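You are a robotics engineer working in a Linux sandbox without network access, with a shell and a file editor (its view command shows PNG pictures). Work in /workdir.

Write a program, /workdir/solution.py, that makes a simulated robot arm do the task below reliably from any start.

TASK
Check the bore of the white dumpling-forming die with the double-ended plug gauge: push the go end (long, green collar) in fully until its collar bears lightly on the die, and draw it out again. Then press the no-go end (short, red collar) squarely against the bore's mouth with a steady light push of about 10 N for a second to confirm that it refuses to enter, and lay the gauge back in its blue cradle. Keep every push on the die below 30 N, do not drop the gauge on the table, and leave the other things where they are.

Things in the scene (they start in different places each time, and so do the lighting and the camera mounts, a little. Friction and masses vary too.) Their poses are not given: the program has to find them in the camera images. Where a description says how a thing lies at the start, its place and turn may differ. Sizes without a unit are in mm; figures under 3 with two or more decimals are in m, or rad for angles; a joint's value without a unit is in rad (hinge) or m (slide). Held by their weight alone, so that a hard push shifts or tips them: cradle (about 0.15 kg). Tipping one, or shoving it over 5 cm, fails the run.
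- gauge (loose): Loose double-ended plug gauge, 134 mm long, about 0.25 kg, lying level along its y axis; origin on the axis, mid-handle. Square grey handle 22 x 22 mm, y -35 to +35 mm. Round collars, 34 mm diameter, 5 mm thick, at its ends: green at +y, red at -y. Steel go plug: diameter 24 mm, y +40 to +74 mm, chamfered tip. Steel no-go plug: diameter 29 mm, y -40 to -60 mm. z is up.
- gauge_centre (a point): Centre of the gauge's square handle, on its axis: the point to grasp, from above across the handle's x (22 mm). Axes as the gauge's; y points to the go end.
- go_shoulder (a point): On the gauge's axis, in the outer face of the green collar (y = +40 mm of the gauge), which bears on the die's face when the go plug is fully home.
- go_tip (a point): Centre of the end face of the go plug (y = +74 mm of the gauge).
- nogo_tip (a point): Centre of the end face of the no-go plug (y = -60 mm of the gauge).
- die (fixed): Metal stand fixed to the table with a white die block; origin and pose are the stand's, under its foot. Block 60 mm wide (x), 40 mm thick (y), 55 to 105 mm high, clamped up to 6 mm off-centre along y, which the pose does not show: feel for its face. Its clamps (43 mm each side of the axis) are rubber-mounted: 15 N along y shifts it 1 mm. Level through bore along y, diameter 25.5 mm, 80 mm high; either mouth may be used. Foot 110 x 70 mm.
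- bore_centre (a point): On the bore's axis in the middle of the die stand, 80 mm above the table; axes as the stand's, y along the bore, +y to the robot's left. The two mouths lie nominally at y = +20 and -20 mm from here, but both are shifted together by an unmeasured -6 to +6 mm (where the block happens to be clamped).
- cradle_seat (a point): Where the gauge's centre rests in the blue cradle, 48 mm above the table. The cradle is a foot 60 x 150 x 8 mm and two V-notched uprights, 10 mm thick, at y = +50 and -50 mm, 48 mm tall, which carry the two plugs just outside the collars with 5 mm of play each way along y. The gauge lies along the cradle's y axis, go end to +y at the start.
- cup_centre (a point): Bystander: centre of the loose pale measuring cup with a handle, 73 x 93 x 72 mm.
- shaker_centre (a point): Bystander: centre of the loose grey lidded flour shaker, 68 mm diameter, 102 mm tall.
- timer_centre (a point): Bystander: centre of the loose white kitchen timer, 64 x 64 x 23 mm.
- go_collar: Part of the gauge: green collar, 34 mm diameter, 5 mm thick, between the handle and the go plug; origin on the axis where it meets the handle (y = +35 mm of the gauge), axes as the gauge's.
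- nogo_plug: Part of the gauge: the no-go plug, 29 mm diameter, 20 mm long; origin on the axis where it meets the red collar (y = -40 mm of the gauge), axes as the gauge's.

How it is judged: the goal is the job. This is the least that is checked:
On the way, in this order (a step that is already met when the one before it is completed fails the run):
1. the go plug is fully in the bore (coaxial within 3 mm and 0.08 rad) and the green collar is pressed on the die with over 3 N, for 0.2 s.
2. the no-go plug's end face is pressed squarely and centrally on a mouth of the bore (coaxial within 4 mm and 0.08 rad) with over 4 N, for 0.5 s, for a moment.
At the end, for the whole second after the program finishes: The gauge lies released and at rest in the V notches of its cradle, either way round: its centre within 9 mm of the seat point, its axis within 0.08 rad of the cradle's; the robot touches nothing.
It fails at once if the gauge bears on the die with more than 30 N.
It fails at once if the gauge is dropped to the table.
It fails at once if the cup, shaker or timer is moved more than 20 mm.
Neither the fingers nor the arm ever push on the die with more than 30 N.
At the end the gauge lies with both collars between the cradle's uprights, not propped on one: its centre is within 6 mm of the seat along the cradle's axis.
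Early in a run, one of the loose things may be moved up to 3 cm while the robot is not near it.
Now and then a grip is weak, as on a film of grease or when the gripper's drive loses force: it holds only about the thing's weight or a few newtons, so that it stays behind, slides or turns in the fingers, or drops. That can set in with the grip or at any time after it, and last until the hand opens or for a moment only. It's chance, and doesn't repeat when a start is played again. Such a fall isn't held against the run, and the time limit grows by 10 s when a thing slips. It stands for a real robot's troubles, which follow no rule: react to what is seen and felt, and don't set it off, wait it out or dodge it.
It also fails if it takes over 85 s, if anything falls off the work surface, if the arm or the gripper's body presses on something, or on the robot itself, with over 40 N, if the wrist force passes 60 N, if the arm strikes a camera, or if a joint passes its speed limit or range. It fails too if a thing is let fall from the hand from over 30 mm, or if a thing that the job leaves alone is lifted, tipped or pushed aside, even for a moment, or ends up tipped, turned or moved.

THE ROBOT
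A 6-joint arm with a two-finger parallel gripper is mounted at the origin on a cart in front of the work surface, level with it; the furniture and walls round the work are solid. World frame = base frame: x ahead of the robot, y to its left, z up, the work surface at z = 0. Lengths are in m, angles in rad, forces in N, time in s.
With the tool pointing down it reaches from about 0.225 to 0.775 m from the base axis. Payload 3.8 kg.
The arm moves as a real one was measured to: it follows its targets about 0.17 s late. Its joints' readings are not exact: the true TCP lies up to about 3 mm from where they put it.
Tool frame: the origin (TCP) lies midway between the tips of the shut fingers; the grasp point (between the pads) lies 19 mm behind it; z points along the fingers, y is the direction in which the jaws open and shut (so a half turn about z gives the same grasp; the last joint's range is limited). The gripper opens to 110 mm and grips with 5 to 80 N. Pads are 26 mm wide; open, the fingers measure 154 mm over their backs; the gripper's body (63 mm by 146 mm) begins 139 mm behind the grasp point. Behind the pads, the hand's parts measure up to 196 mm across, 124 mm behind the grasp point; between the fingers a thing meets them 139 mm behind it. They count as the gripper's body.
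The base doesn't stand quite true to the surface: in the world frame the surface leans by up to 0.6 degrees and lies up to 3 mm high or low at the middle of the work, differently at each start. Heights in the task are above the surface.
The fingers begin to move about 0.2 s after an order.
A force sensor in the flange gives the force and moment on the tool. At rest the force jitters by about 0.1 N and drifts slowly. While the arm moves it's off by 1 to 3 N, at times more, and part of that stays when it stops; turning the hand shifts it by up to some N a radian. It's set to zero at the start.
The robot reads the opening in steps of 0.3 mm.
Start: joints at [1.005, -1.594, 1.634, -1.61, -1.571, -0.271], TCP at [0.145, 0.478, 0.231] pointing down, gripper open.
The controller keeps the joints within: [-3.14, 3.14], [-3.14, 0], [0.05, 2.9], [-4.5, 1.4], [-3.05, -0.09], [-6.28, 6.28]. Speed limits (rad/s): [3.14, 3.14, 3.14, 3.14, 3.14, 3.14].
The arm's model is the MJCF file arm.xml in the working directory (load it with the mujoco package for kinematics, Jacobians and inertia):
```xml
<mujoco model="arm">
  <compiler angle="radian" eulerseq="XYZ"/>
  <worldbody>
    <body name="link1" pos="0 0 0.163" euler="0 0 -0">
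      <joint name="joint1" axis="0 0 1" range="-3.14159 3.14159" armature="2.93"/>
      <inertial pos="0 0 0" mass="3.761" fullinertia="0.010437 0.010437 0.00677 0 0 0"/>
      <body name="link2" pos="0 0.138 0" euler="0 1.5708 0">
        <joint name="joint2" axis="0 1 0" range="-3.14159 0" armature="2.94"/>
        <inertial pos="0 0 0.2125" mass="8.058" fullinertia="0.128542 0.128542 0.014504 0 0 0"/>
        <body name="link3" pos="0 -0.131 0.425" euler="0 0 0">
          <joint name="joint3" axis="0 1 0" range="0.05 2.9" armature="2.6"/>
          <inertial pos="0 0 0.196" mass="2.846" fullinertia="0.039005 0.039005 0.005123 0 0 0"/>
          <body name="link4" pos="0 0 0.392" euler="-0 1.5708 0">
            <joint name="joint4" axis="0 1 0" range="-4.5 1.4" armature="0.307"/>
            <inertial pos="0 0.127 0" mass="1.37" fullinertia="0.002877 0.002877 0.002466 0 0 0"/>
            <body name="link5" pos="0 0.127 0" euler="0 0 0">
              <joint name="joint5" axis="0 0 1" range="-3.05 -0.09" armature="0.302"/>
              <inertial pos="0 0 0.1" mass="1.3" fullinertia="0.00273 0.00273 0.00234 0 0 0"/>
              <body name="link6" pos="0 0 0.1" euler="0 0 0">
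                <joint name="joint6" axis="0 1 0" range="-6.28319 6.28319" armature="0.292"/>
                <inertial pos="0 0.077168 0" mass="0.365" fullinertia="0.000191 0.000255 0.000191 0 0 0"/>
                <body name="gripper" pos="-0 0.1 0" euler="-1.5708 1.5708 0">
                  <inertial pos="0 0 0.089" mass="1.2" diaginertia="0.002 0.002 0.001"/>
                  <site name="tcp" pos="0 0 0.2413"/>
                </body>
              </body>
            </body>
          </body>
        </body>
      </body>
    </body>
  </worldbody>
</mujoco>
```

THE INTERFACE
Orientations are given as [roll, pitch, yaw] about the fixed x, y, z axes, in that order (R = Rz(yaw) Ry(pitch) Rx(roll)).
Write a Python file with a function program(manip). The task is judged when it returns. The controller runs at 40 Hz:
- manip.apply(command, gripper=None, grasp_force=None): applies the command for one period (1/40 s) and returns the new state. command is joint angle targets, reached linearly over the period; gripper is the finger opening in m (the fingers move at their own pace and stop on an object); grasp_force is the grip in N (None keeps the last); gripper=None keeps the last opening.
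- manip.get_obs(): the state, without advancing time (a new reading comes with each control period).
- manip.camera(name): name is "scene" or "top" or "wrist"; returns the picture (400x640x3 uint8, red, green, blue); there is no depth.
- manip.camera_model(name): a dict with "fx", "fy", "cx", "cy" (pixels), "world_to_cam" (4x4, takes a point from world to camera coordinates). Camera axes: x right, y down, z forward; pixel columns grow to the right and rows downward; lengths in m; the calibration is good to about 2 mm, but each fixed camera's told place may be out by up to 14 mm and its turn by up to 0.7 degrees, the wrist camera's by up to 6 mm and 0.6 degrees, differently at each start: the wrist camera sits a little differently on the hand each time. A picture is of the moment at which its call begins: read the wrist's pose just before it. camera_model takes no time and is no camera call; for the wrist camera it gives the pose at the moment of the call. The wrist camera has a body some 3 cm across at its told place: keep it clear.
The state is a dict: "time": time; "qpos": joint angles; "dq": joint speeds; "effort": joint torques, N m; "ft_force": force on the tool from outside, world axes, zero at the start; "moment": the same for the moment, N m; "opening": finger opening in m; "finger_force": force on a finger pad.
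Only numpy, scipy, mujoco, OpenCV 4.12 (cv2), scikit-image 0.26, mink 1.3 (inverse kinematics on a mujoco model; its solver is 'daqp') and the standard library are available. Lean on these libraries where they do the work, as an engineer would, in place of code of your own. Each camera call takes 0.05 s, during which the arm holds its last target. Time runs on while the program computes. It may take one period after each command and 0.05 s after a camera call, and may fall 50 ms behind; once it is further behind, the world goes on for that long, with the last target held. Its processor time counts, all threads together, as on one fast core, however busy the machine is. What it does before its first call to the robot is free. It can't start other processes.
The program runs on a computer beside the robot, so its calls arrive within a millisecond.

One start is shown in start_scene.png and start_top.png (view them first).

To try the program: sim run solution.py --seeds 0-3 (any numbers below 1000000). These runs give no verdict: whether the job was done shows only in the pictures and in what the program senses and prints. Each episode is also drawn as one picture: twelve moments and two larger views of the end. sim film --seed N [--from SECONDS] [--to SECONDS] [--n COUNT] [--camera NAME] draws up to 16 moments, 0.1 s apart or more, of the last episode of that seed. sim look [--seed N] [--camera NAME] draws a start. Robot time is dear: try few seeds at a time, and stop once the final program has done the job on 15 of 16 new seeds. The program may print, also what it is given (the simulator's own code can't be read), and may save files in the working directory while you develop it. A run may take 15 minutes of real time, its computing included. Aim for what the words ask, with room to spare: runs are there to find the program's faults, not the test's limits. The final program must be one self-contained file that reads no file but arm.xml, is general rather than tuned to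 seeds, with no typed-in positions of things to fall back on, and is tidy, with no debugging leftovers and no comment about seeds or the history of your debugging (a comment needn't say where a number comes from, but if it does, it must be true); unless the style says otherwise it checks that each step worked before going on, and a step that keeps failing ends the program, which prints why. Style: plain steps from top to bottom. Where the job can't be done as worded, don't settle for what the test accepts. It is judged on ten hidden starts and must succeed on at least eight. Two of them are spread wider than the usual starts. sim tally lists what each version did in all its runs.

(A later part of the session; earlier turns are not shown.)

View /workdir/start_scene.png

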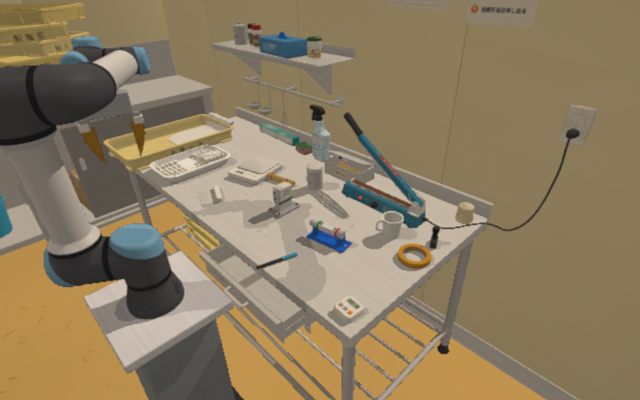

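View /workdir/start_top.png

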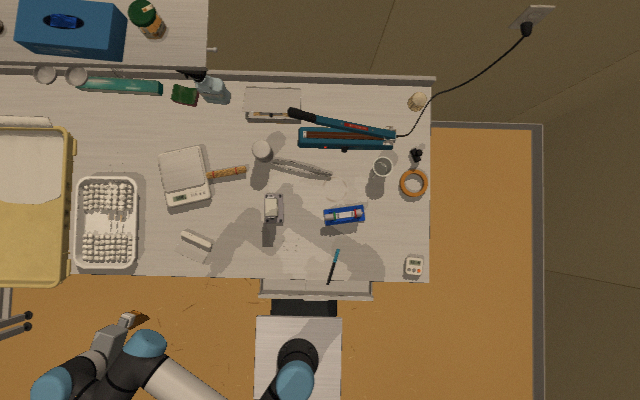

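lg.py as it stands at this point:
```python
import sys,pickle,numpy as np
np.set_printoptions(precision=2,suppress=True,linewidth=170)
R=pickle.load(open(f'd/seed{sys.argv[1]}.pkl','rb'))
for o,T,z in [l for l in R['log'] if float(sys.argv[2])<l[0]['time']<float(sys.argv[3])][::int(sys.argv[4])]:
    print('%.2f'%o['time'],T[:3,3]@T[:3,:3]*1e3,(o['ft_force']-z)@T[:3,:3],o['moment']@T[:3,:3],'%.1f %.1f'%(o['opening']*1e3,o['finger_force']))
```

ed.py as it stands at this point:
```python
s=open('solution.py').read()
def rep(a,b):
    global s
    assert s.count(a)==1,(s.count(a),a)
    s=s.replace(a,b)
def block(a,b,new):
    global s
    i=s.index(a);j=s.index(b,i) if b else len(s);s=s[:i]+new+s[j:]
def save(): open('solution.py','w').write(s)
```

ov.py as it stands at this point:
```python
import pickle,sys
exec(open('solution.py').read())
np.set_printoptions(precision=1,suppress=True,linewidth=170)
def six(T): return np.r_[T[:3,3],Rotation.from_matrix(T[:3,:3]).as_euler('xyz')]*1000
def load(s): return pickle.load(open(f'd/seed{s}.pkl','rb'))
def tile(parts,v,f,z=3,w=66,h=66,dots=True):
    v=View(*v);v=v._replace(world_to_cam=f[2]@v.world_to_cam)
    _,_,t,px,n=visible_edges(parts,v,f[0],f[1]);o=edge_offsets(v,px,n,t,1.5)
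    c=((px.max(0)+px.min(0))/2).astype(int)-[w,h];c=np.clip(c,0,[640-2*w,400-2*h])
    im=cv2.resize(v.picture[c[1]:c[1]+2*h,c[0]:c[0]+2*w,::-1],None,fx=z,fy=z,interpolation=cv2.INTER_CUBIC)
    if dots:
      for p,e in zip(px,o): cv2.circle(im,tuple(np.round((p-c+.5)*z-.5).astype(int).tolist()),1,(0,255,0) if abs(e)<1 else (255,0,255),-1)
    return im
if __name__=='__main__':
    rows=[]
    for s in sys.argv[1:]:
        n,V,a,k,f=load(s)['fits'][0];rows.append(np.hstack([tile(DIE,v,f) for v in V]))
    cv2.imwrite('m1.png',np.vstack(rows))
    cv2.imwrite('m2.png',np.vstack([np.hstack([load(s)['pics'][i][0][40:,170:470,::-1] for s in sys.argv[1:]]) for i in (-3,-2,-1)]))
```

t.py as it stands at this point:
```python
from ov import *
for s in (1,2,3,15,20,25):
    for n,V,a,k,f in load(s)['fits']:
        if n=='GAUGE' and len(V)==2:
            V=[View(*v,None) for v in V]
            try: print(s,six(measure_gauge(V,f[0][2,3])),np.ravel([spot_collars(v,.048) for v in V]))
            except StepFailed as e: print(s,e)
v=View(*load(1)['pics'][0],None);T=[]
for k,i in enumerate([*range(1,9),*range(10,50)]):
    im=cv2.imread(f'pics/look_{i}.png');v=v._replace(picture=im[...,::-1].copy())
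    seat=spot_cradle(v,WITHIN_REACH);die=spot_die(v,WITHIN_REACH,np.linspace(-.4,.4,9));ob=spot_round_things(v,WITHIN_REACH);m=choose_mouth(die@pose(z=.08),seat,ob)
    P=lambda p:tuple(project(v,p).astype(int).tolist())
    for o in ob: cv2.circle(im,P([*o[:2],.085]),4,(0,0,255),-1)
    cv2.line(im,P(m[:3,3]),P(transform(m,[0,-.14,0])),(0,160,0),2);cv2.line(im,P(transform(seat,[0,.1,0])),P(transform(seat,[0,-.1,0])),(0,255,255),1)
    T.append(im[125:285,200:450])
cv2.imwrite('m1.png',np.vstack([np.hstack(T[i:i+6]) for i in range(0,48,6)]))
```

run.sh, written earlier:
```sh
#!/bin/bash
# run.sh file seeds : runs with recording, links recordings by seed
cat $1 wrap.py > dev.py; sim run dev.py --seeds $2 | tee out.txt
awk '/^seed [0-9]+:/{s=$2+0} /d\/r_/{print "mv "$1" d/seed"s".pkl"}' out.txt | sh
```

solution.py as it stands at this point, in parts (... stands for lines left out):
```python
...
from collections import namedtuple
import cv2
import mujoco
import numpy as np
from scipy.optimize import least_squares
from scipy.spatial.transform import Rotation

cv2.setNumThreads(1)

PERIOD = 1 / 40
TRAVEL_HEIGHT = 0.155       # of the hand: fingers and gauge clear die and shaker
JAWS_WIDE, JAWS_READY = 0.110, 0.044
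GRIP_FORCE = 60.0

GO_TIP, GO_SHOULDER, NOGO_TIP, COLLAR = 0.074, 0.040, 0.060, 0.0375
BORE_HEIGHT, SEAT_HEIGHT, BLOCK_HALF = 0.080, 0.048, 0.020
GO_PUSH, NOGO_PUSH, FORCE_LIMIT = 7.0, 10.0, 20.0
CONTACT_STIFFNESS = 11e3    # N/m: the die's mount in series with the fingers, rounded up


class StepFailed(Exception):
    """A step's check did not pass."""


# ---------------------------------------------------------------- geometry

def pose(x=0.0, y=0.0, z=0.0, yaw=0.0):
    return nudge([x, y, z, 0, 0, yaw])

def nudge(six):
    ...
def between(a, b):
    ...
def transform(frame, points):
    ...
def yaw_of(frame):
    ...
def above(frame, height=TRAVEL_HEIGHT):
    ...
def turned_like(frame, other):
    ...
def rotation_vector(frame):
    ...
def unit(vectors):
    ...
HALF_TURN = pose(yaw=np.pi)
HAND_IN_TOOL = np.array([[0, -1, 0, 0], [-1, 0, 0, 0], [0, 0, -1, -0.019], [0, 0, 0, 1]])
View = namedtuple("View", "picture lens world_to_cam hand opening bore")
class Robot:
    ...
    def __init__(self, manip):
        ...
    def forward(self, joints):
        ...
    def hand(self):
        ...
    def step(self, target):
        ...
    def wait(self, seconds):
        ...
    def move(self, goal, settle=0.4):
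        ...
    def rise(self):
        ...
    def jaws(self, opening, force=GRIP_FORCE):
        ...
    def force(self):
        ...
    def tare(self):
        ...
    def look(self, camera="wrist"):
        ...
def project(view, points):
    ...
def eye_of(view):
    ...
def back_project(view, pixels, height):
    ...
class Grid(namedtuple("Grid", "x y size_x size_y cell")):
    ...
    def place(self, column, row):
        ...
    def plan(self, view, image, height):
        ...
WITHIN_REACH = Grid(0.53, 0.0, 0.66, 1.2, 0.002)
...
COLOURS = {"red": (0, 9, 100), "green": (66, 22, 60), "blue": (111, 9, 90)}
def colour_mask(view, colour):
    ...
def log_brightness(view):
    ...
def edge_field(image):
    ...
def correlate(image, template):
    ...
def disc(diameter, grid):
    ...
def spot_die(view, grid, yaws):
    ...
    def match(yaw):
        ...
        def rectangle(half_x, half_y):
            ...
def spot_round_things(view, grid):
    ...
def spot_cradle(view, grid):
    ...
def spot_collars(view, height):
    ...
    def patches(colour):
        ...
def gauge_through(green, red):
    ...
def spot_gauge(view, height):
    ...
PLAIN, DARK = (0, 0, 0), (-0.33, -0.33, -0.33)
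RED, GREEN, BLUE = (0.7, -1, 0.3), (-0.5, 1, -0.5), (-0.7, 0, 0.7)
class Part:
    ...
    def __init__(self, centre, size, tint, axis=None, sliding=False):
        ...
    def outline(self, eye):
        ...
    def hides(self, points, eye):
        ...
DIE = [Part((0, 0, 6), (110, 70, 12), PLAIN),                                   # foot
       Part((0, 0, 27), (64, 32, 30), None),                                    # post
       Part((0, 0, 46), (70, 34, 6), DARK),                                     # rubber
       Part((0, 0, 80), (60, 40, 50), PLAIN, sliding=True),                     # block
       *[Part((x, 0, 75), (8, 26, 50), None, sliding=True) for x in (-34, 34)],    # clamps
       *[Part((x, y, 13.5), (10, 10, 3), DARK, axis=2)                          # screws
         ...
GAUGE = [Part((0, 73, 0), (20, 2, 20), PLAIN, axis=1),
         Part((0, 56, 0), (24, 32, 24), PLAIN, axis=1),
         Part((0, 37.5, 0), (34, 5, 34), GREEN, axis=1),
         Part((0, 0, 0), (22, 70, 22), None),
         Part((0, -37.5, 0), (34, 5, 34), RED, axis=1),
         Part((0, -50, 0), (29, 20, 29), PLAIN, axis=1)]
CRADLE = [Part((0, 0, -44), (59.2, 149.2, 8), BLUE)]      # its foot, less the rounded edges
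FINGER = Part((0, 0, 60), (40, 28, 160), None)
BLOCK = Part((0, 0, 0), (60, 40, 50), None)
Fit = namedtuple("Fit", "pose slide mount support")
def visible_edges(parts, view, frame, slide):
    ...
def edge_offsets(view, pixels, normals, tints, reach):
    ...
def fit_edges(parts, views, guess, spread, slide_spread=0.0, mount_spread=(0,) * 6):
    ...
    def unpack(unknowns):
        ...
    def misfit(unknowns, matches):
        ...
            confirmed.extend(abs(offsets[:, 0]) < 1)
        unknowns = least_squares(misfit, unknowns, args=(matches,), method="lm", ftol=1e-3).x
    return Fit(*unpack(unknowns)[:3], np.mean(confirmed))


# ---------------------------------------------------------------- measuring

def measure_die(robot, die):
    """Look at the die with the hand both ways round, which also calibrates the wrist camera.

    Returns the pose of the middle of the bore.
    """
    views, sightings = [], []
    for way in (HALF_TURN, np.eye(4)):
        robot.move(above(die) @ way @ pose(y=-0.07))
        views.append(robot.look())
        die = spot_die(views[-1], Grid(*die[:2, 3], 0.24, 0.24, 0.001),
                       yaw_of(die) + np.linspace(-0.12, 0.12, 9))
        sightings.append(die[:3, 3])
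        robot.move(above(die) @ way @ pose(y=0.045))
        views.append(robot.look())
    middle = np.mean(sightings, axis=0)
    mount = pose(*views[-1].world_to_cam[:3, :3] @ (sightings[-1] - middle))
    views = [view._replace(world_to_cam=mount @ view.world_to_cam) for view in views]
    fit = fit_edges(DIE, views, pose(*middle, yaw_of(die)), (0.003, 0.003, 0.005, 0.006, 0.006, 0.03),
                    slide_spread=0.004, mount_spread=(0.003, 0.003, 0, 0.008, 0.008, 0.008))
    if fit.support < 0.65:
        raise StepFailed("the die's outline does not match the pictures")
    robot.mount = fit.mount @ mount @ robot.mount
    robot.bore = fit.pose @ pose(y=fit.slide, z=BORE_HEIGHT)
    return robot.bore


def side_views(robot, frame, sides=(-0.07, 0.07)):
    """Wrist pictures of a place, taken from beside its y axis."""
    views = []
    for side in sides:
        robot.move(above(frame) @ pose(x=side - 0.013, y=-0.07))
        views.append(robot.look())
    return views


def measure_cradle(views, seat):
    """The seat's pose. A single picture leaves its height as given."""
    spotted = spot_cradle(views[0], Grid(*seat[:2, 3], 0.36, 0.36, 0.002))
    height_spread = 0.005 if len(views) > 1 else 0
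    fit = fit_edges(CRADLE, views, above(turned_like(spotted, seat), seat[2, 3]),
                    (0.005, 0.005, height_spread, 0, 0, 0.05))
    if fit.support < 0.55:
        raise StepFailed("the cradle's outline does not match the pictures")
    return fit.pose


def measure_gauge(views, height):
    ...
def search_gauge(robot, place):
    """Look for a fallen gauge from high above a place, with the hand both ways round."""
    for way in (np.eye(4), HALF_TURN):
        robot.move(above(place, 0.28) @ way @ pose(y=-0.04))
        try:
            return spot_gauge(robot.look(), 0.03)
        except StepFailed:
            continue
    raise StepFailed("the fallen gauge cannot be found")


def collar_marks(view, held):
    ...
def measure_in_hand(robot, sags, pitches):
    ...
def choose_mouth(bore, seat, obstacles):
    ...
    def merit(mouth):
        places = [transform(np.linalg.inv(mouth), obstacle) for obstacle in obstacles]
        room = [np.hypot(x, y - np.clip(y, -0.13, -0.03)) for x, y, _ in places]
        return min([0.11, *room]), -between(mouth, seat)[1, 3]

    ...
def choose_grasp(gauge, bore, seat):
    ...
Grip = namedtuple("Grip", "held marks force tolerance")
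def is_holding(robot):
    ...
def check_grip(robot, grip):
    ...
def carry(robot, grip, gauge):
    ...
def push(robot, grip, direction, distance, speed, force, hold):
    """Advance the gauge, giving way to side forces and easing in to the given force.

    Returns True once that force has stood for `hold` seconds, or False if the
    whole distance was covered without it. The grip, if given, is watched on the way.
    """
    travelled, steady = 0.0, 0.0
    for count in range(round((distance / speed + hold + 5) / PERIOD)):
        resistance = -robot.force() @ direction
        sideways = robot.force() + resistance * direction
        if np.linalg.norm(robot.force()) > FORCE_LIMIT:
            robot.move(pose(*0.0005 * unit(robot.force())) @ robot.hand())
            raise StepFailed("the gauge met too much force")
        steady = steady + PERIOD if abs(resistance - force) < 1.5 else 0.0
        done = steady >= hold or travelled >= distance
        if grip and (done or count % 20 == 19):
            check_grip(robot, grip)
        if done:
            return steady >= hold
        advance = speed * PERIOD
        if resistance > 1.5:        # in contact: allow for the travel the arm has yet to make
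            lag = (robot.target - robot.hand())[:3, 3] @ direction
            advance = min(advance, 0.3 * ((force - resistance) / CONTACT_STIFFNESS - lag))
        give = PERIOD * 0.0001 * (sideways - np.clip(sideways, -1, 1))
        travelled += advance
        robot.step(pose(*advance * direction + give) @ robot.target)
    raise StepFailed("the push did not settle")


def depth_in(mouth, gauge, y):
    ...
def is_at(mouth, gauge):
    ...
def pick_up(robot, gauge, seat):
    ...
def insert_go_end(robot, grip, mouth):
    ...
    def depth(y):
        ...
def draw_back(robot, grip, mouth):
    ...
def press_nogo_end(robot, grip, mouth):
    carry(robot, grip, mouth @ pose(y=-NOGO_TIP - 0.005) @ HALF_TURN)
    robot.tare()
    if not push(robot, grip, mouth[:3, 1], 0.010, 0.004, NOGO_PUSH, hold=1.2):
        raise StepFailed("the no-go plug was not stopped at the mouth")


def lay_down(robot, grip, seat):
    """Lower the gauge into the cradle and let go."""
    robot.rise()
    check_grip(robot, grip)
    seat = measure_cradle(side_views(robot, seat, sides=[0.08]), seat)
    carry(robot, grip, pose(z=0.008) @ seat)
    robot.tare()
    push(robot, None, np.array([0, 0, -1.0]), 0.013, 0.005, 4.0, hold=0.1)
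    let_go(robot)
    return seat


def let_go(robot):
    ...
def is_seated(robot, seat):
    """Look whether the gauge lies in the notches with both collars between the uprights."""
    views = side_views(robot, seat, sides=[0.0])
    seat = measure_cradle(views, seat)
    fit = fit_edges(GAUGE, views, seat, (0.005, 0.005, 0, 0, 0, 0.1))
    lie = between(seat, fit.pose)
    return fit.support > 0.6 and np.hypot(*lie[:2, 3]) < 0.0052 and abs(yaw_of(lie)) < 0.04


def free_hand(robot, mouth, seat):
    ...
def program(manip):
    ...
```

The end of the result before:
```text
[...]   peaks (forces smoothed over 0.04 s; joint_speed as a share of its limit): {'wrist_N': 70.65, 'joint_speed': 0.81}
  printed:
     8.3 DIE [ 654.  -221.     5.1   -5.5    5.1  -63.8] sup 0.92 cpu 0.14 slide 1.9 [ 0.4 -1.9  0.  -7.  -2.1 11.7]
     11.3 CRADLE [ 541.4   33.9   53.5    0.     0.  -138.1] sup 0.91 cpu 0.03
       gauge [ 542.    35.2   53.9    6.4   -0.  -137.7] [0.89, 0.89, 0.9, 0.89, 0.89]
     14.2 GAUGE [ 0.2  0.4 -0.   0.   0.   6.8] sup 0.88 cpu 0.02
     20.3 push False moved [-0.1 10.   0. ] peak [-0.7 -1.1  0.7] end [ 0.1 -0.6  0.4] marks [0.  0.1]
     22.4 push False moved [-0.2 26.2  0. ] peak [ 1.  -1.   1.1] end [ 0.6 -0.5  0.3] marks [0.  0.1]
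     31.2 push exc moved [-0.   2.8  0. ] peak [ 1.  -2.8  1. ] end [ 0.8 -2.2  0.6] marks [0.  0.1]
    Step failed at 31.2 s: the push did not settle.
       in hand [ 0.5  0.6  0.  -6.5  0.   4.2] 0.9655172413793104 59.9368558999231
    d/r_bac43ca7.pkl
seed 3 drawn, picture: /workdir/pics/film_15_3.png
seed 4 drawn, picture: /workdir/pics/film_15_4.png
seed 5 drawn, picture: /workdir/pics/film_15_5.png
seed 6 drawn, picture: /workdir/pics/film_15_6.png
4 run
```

```bash
cd /workdir; python lg.py 6 31.5 34 3; sim film --seed 6 --from 32.3 --to 33.5 --n 6 --camera scene
```

View /workdir/pics/film_15_6.png

```text
31.52 [-667.66  112.02   87.56] [ 0.87 -2.22  1.  ] [-0.46 -0.18 -0.37] 19.6 59.9
31.70 [-667.66  112.02   87.56] [ 0.6  -2.32  0.94] [-0.45 -0.18 -0.37] 19.6 59.9
31.77 [-667.66  112.02   87.56] [ 0.42 -2.37  0.67] [-0.46 -0.18 -0.38] 19.6 59.9
31.85 [-667.66  112.02   87.56] [ 0.43 -1.2   1.23] [ 0.08 -0.11 -0.33] 22.9 0.0
31.93 [-667.66  112.02   87.56] [ 0.61 -0.25  1.93] [ 0.29 -0.08 -0.34] 38.6 0.0
32.00 [-667.66  112.02   87.56] [ 0.59 -0.15  1.81] [ 0.28 -0.08 -0.34] 42.8 0.0
32.08 [-667.66  112.02   87.56] [ 0.51 -0.03  2.14] [ 0.29 -0.09 -0.34] 43.8 0.0
32.15 [-667.66  112.02   87.56] [ 0.47 -0.17  1.82] [ 0.29 -0.08 -0.33] 44.1 0.0
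32.23 [-667.66  112.02   87.56] [ 0.44 -0.03  2.12] [ 0.28 -0.09 -0.34] 44.1 0.0
32.30 [-667.65  112.03   88.76] [ 0.7  -0.2   1.97] [ 0.28 -0.08 -0.34] 44.1 0.0
32.38 [-667.62  112.06   94.82] [ 0.94 -0.01  1.74] [ 0.29 -0.08 -0.34] 44.1 0.0
32.45 [-667.57  112.12  105.12] [ 0.12 -0.48  1.4 ] [ 0.28 -0.08 -0.32] 44.1 0.0
32.52 [-667.5   112.19  118.1 ] [-0.28 -0.41  0.47] [ 0.28 -0.07 -0.32] 44.1 0.0
32.60 [-667.43  112.27  131.77] [ 0.77 -0.13  1.37] [ 0.3  -0.08 -0.35] 44.1 0.0
32.67 [-667.37  112.33  144.06] [-0.99 -0.02  1.15] [ 0.3  -0.07 -0.34] 44.1 0.0
32.75 [-667.32  112.39  153.09] [0.41 0.29 1.75] [ 0.29 -0.07 -0.34] 44.1 0.0
32.83 [-667.3   112.41  157.5 ] [-0.74 -1.91  2.38] [ 0.28 -0.05 -0.3 ] 44.1 0.0
32.90 [-667.53  112.22  157.79] [-0.13 -0.91  2.41] [ 0.27 -0.09 -0.33] 44.1 0.0
32.98 [-670.86  109.47  157.71] [0.26 0.25 2.12] [ 0.31 -0.14 -0.32] 44.1 0.0
33.05 [-677.88  103.67  157.53] [0.76 0.44 1.9 ] [ 0.39 -0.21 -0.34] 44.1 0.0
33.12 [-687.91   95.41  157.25] [1.16 1.04 2.01] [ 0.42 -0.22 -0.35] 60.9 0.0
33.20 [-699.97   85.49  156.88] [1.73 0.5  2.79] [ 0.4  -0.22 -0.36] 89.5 0.0
33.27 [-712.88   74.91  156.45] [1.03 1.23 2.56] [ 0.4  -0.16 -0.36] 105.6 0.0
33.35 [-725.38   64.69  156.  ] [0.58 0.81 2.17] [ 0.35 -0.1  -0.34] 109.2 0.0
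33.42 [-736.25   55.82  155.57] [0.56 0.79 1.48] [ 0.3  -0.06 -0.34] 109.8 0.0
33.50 [-744.41   49.18  155.24] [49.24 17.97 14.64] [  5.56 -11.48  -2.18] 109.8 26.1
picture: /workdir/pics/part_0_6.png
```

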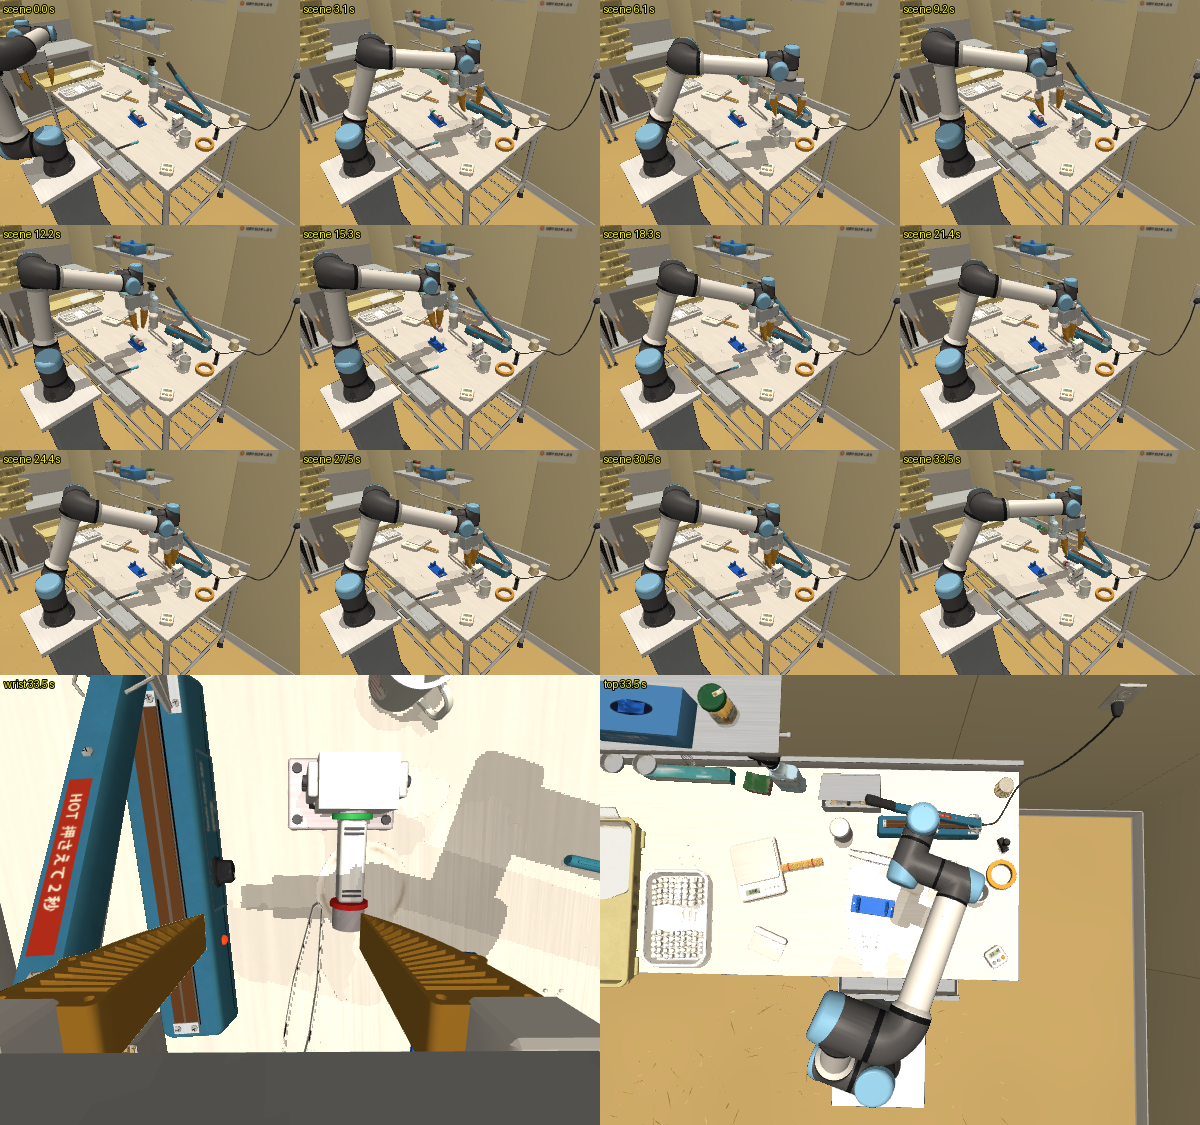

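```bash
cd /workdir; python - <<'E'
from ed import *
block("CONTACT_STIFFNESS = ","\n\nclass StepF","PUSH_GAIN, SIDE_GAIN = 0.00028, 0.0001      # m/s per N: low, as the arm follows late\n")
block("        advance = speed * PERIOD","        give =",'''        in_contact = resistance > 1.5
        advance = PERIOD * (PUSH_GAIN * (force - resistance) if in_contact else speed)
''')
rep("PERIOD * 0.0001 *","PERIOD * SIDE_GAIN *")
rep("0.010, 0.004, NOGO","0.010, 0.003, NOGO")
rep("JAWS_WIDE, JAWS_READY =","FARTHEST_VIEW = 0.66        # x of the hand: short of the tall things at the table's back\nJAWS_WIDE, JAWS_READY =")
rep("def measure_die",'''def viewpoint(frame):
    """The hand pose, drawn in towards the robot if it is too far out."""
    return pose(x=min(0.0, FARTHEST_VIEW - frame[0, 3])) @ frame


def measure_die''')
rep("robot.move(above(die) @ way @ pose(y=-0.07))","robot.move(viewpoint(above(die) @ way @ pose(y=-0.07)))")
rep("robot.move(above(die) @ way @ pose(y=0.045))","robot.move(viewpoint(above(die) @ way @ pose(y=0.045)))")
rep("robot.move(above(place, 0.28) @ way @ pose(y=-0.04))","robot.move(viewpoint(above(place, 0.28) @ way @ pose(y=-0.04)))")
block("def side_views","def measure_cradle",'''def side_views(robot, frame, offsets=(-0.07, 0.07)):
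    """Wrist pictures of a place, offset across its y axis; positive is away from the robot."""
    outward = np.copysign(1, frame[0, 0])
    hands = [above(frame) @ pose(x=outward * offset - 0.013, y=-0.07) for offset in offsets]
    excess = max(0.0, *(hand[0, 3] - FARTHEST_VIEW for hand in hands))
    views = []
    for hand in hands:
        robot.move(pose(x=-excess) @ hand)
        views.append(robot.look())
    return views


''')
rep("sides=[0.08]","offsets=[-0.08]");rep("sides=[0.0]","offsets=[0.0]")
rep("        return min([0.11, *room])","        room.append(FARTHEST_VIEW + 0.14 - transform(mouth, [0, -0.08, 0])[0])\n        return min([0.11, *room])")
save()
E
./run.sh solution.py 4,6
```

```text
seed 4: stopped at 55.71 s: the program stopped with an error, or used up its computing time (55.71 s, 1.23 s of it while the program computed)
  peaks (forces smoothed over 0.04 s; joint_speed as a share of its limit): {'wrist_N': 9.38, 'joint_speed': 0.79}
  printed:
    Traceback (most recent call last):
      File "/workdir/dev.py", line 908, in program
        try: _prog(_M(manip))
             ~~~~~^^^^^^^^^^^
      File "/workdir/dev.py", line 876, in program
        seat = lay_down(robot, grip, seat)
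      File "/workdir/dev.py", line 791, in lay_down
        push(robot, None, np.array([0, 0, -1.0]), 0.013, 0.005, 4.0, hold=0.1)
        ~~~~^^^^^^^^^^^^^^^^^^^^^^^^^^^^^^^^^^^^^^^^^^^^^^^^^^^^^^^^^^^^^^^^^^
      File "/workdir/dev.py", line 918, in push
        F=np.array([o['ft_force']-z for o,_,z in _R['log'][min(i,len(_R['log'])-1):]])@robot.target[:3,:3];M=np.array(_marks[j-1:])-grip.marks
                                                                                                                                    ^^^^^^^^^^
    AttributeError: 'NoneType' object has no attribute 'marks'
     8.2 DIE [ 568.9 -236.7   -2.1   -7.3    3.8 -210.5] sup 0.84 cpu 0.11 slide 3.2 [  0.1  -6.2   0.  -18.5  -0.7   9.5]
     11.5 CRADLE [ 591.1  197.1   45.5    0.     0.  -261. ] sup 0.91 cpu 0.02
       gauge [ 591.   196.4   45.6   15.5    0.  -262.2] [0.89, 0.89, 0.89, 0.89, 0.89]
     14.3 GAUGE [ 0.3 -0.8 -0.  -0.   0.1 10.9] sup 0.84 cpu 0.01
     21.1 push False moved [-0.1 10.   0.2] peak [ 1.4 -3.3  2.7] end [ 0.8 -1.3  2.3] marks [0.2 0.1]
     23.8 push False moved [-0.3 26.2  0.2] peak [ 1.4 -2.1  2.8] end [ 0.4 -0.7  1.2] marks [0.2 0.1]
     25.1 push True moved [-0.   0.7  0.1] peak [ 1.3 -6.7  2.4] end [ 0.8 -6.5  1.6] marks [0.2 0.1]
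    Step failed at 25.1 s: the go plug stopped short.
       in hand [  0.1  -5.7 -10.4 -63.3   0.    0.6] 0.5740740740740741 59.94460986326885
       gauge [ 583.5 -171.    74.9   94.3   -0.5 2938.7] [0.89, 0.89, 0.88, 0.88, 0.88]
     31.9 GAUGE [ 0.3 -0.4  0.1 -0.   0.7  0.5] sup 0.67 cpu 0.01
     34.2 push False moved [-0.   2.5  0. ] peak [ 0.5 -4.3  1.1] end [ 0.2 -3.9  0.8] marks [0.4 0. ]
     36.4 push True moved [0.  1.1 0. ] peak [ 0.8 -6.7  1.6] end [ 0.7 -6.4  1.5] marks [0.5 0. ]
       mouth felt [-0.1 -2.4  0.3]
     38.7 push False moved [ -0.  -42.5  -0.2] peak [-1.7 -6.6 -6.3] end [-1.3 -1.6 -6.3] marks [0.4 0.1]
     48.1 push True moved [-0.  -8.7  0. ] peak [-1.5  9.8  1.7] end [-1.1  9.5  1.6] marks [0.2 0.1]
     48.8 push False moved [-0. 12.  0.] peak [-1.2  9.6  1.5] end [ 0.3 -0.  -0.9] marks [0.2 0.2]
     51.2 CRADLE [ 592.1  196.7   45.5    0.     0.  -257. ] sup 0.98 cpu 0.01
    d/r_991de5ab.pkl
seed 6: stopped at 43.63 s: the program stopped with an error, or used up its computing time (43.63 s, 1.1 s of it while the program computed)
  peaks (forces smoothed over 0.04 s; joint_speed as a share of its limit): {'wrist_N': 9.18, 'joint_speed': 0.81}
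  printed:
    Traceback (most recent call last):
      File "/workdir/dev.py", line 908, in program
        try: _prog(_M(manip))
             ~~~~~^^^^^^^^^^^
      File "/workdir/dev.py", line 876, in program
        seat = lay_down(robot, grip, seat)
      File "/workdir/dev.py", line 791, in lay_down
        push(robot, None, np.array([0, 0, -1.0]), 0.013, 0.005, 4.0, hold=0.1)
        ~~~~^^^^^^^^^^^^^^^^^^^^^^^^^^^^^^^^^^^^^^^^^^^^^^^^^^^^^^^^^^^^^^^^^^
      File "/workdir/dev.py", line 918, in push
        F=np.array([o['ft_force']-z for o,_,z in _R['log'][min(i,len(_R['log'])-1):]])@robot.target[:3,:3];M=np.array(_marks[j-1:])-grip.marks
                                                                                                                                    ^^^^^^^^^^
    AttributeError: 'NoneType' object has no attribute 'marks'
     8.2 DIE [ 654.  -221.     5.    -5.2    4.7  -63.4] sup 0.91 cpu 0.10 slide 1.9 [ 0.4 -1.6  0.  -6.1 -2.2 11.8]
     11.2 CRADLE [ 541.4   33.9   53.4    0.     0.  -137.7] sup 0.90 cpu 0.02
       gauge [ 542.    35.2   53.7    5.9   -0.  -138.3] [0.9, 0.91, 0.91, 0.9, 0.9]
     14.1 GAUGE [ 0.2  0.5 -0.   0.   0.   6.7] sup 0.91 cpu 0.02
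     20.2 push False moved [-0.1 10.   0. ] peak [-0.7 -1.   0.7] end [-0.4 -0.9  0.7] marks [0.1 0.1]
     22.2 push False moved [-0.2 26.2  0. ] peak [-0.7 -1.   1. ] end [ 0.  -0.7  0.3] marks [0.  0.1]
     25.2 push True moved [-0.  4.  0.] peak [ 1.1 -6.6  1.7] end [ 0.8 -6.3  1.4] marks [0.2 0.1]
       mouth felt [ 0.1  0.2 -0.3]
     27.7 push False moved [  0.3 -43.5   0. ] peak [ 1.  -6.3  1.5] end [-0.8  0.5 -0.2] marks [0.2 0.1]
     36.4 push True moved [ 0.  -6.7  0.2] peak [-0.8  9.9  2. ] end [-0.5  9.7  1.5] marks [0.  0.1]
     37.0 push False moved [-0.1 10.   0. ] peak [1.1 9.8 1.5] end [ 0.5  0.7 -0.5] marks [0.  0.1]
     39.2 CRADLE [ 542.2   33.3   53.4    0.     0.  -129.2] sup 0.96 cpu 0.01
    d/r_bac43ca7.pkl
seed 4 drawn, picture: /workdir/pics/film_17_4.png
seed 6 drawn, picture: /workdir/pics/film_17_6.png
2 run
```

```bash
cd /workdir; sed -i 's/-grip.marks/-(grip.marks if grip else _marks[-1])/' wrap.py; cat > t.py <<'E'
from ov import *
n,V,a,k,f=load(4)['fits'][0];print(six(a[0]))
n,V2,a,k,f2=load(6)['fits'][0]
cv2.imwrite('m1.png',np.vstack([np.hstack([tile(DIE,v,f,dots=d) for v in V]) for V,f,d in ((V,f,0),(V,f,1),(V2,f2,1))]))
E
python t.py
```

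View /workdir/m1.png

```text
[ 569.  -236.5    0.     0.     0.  -210. ]
```

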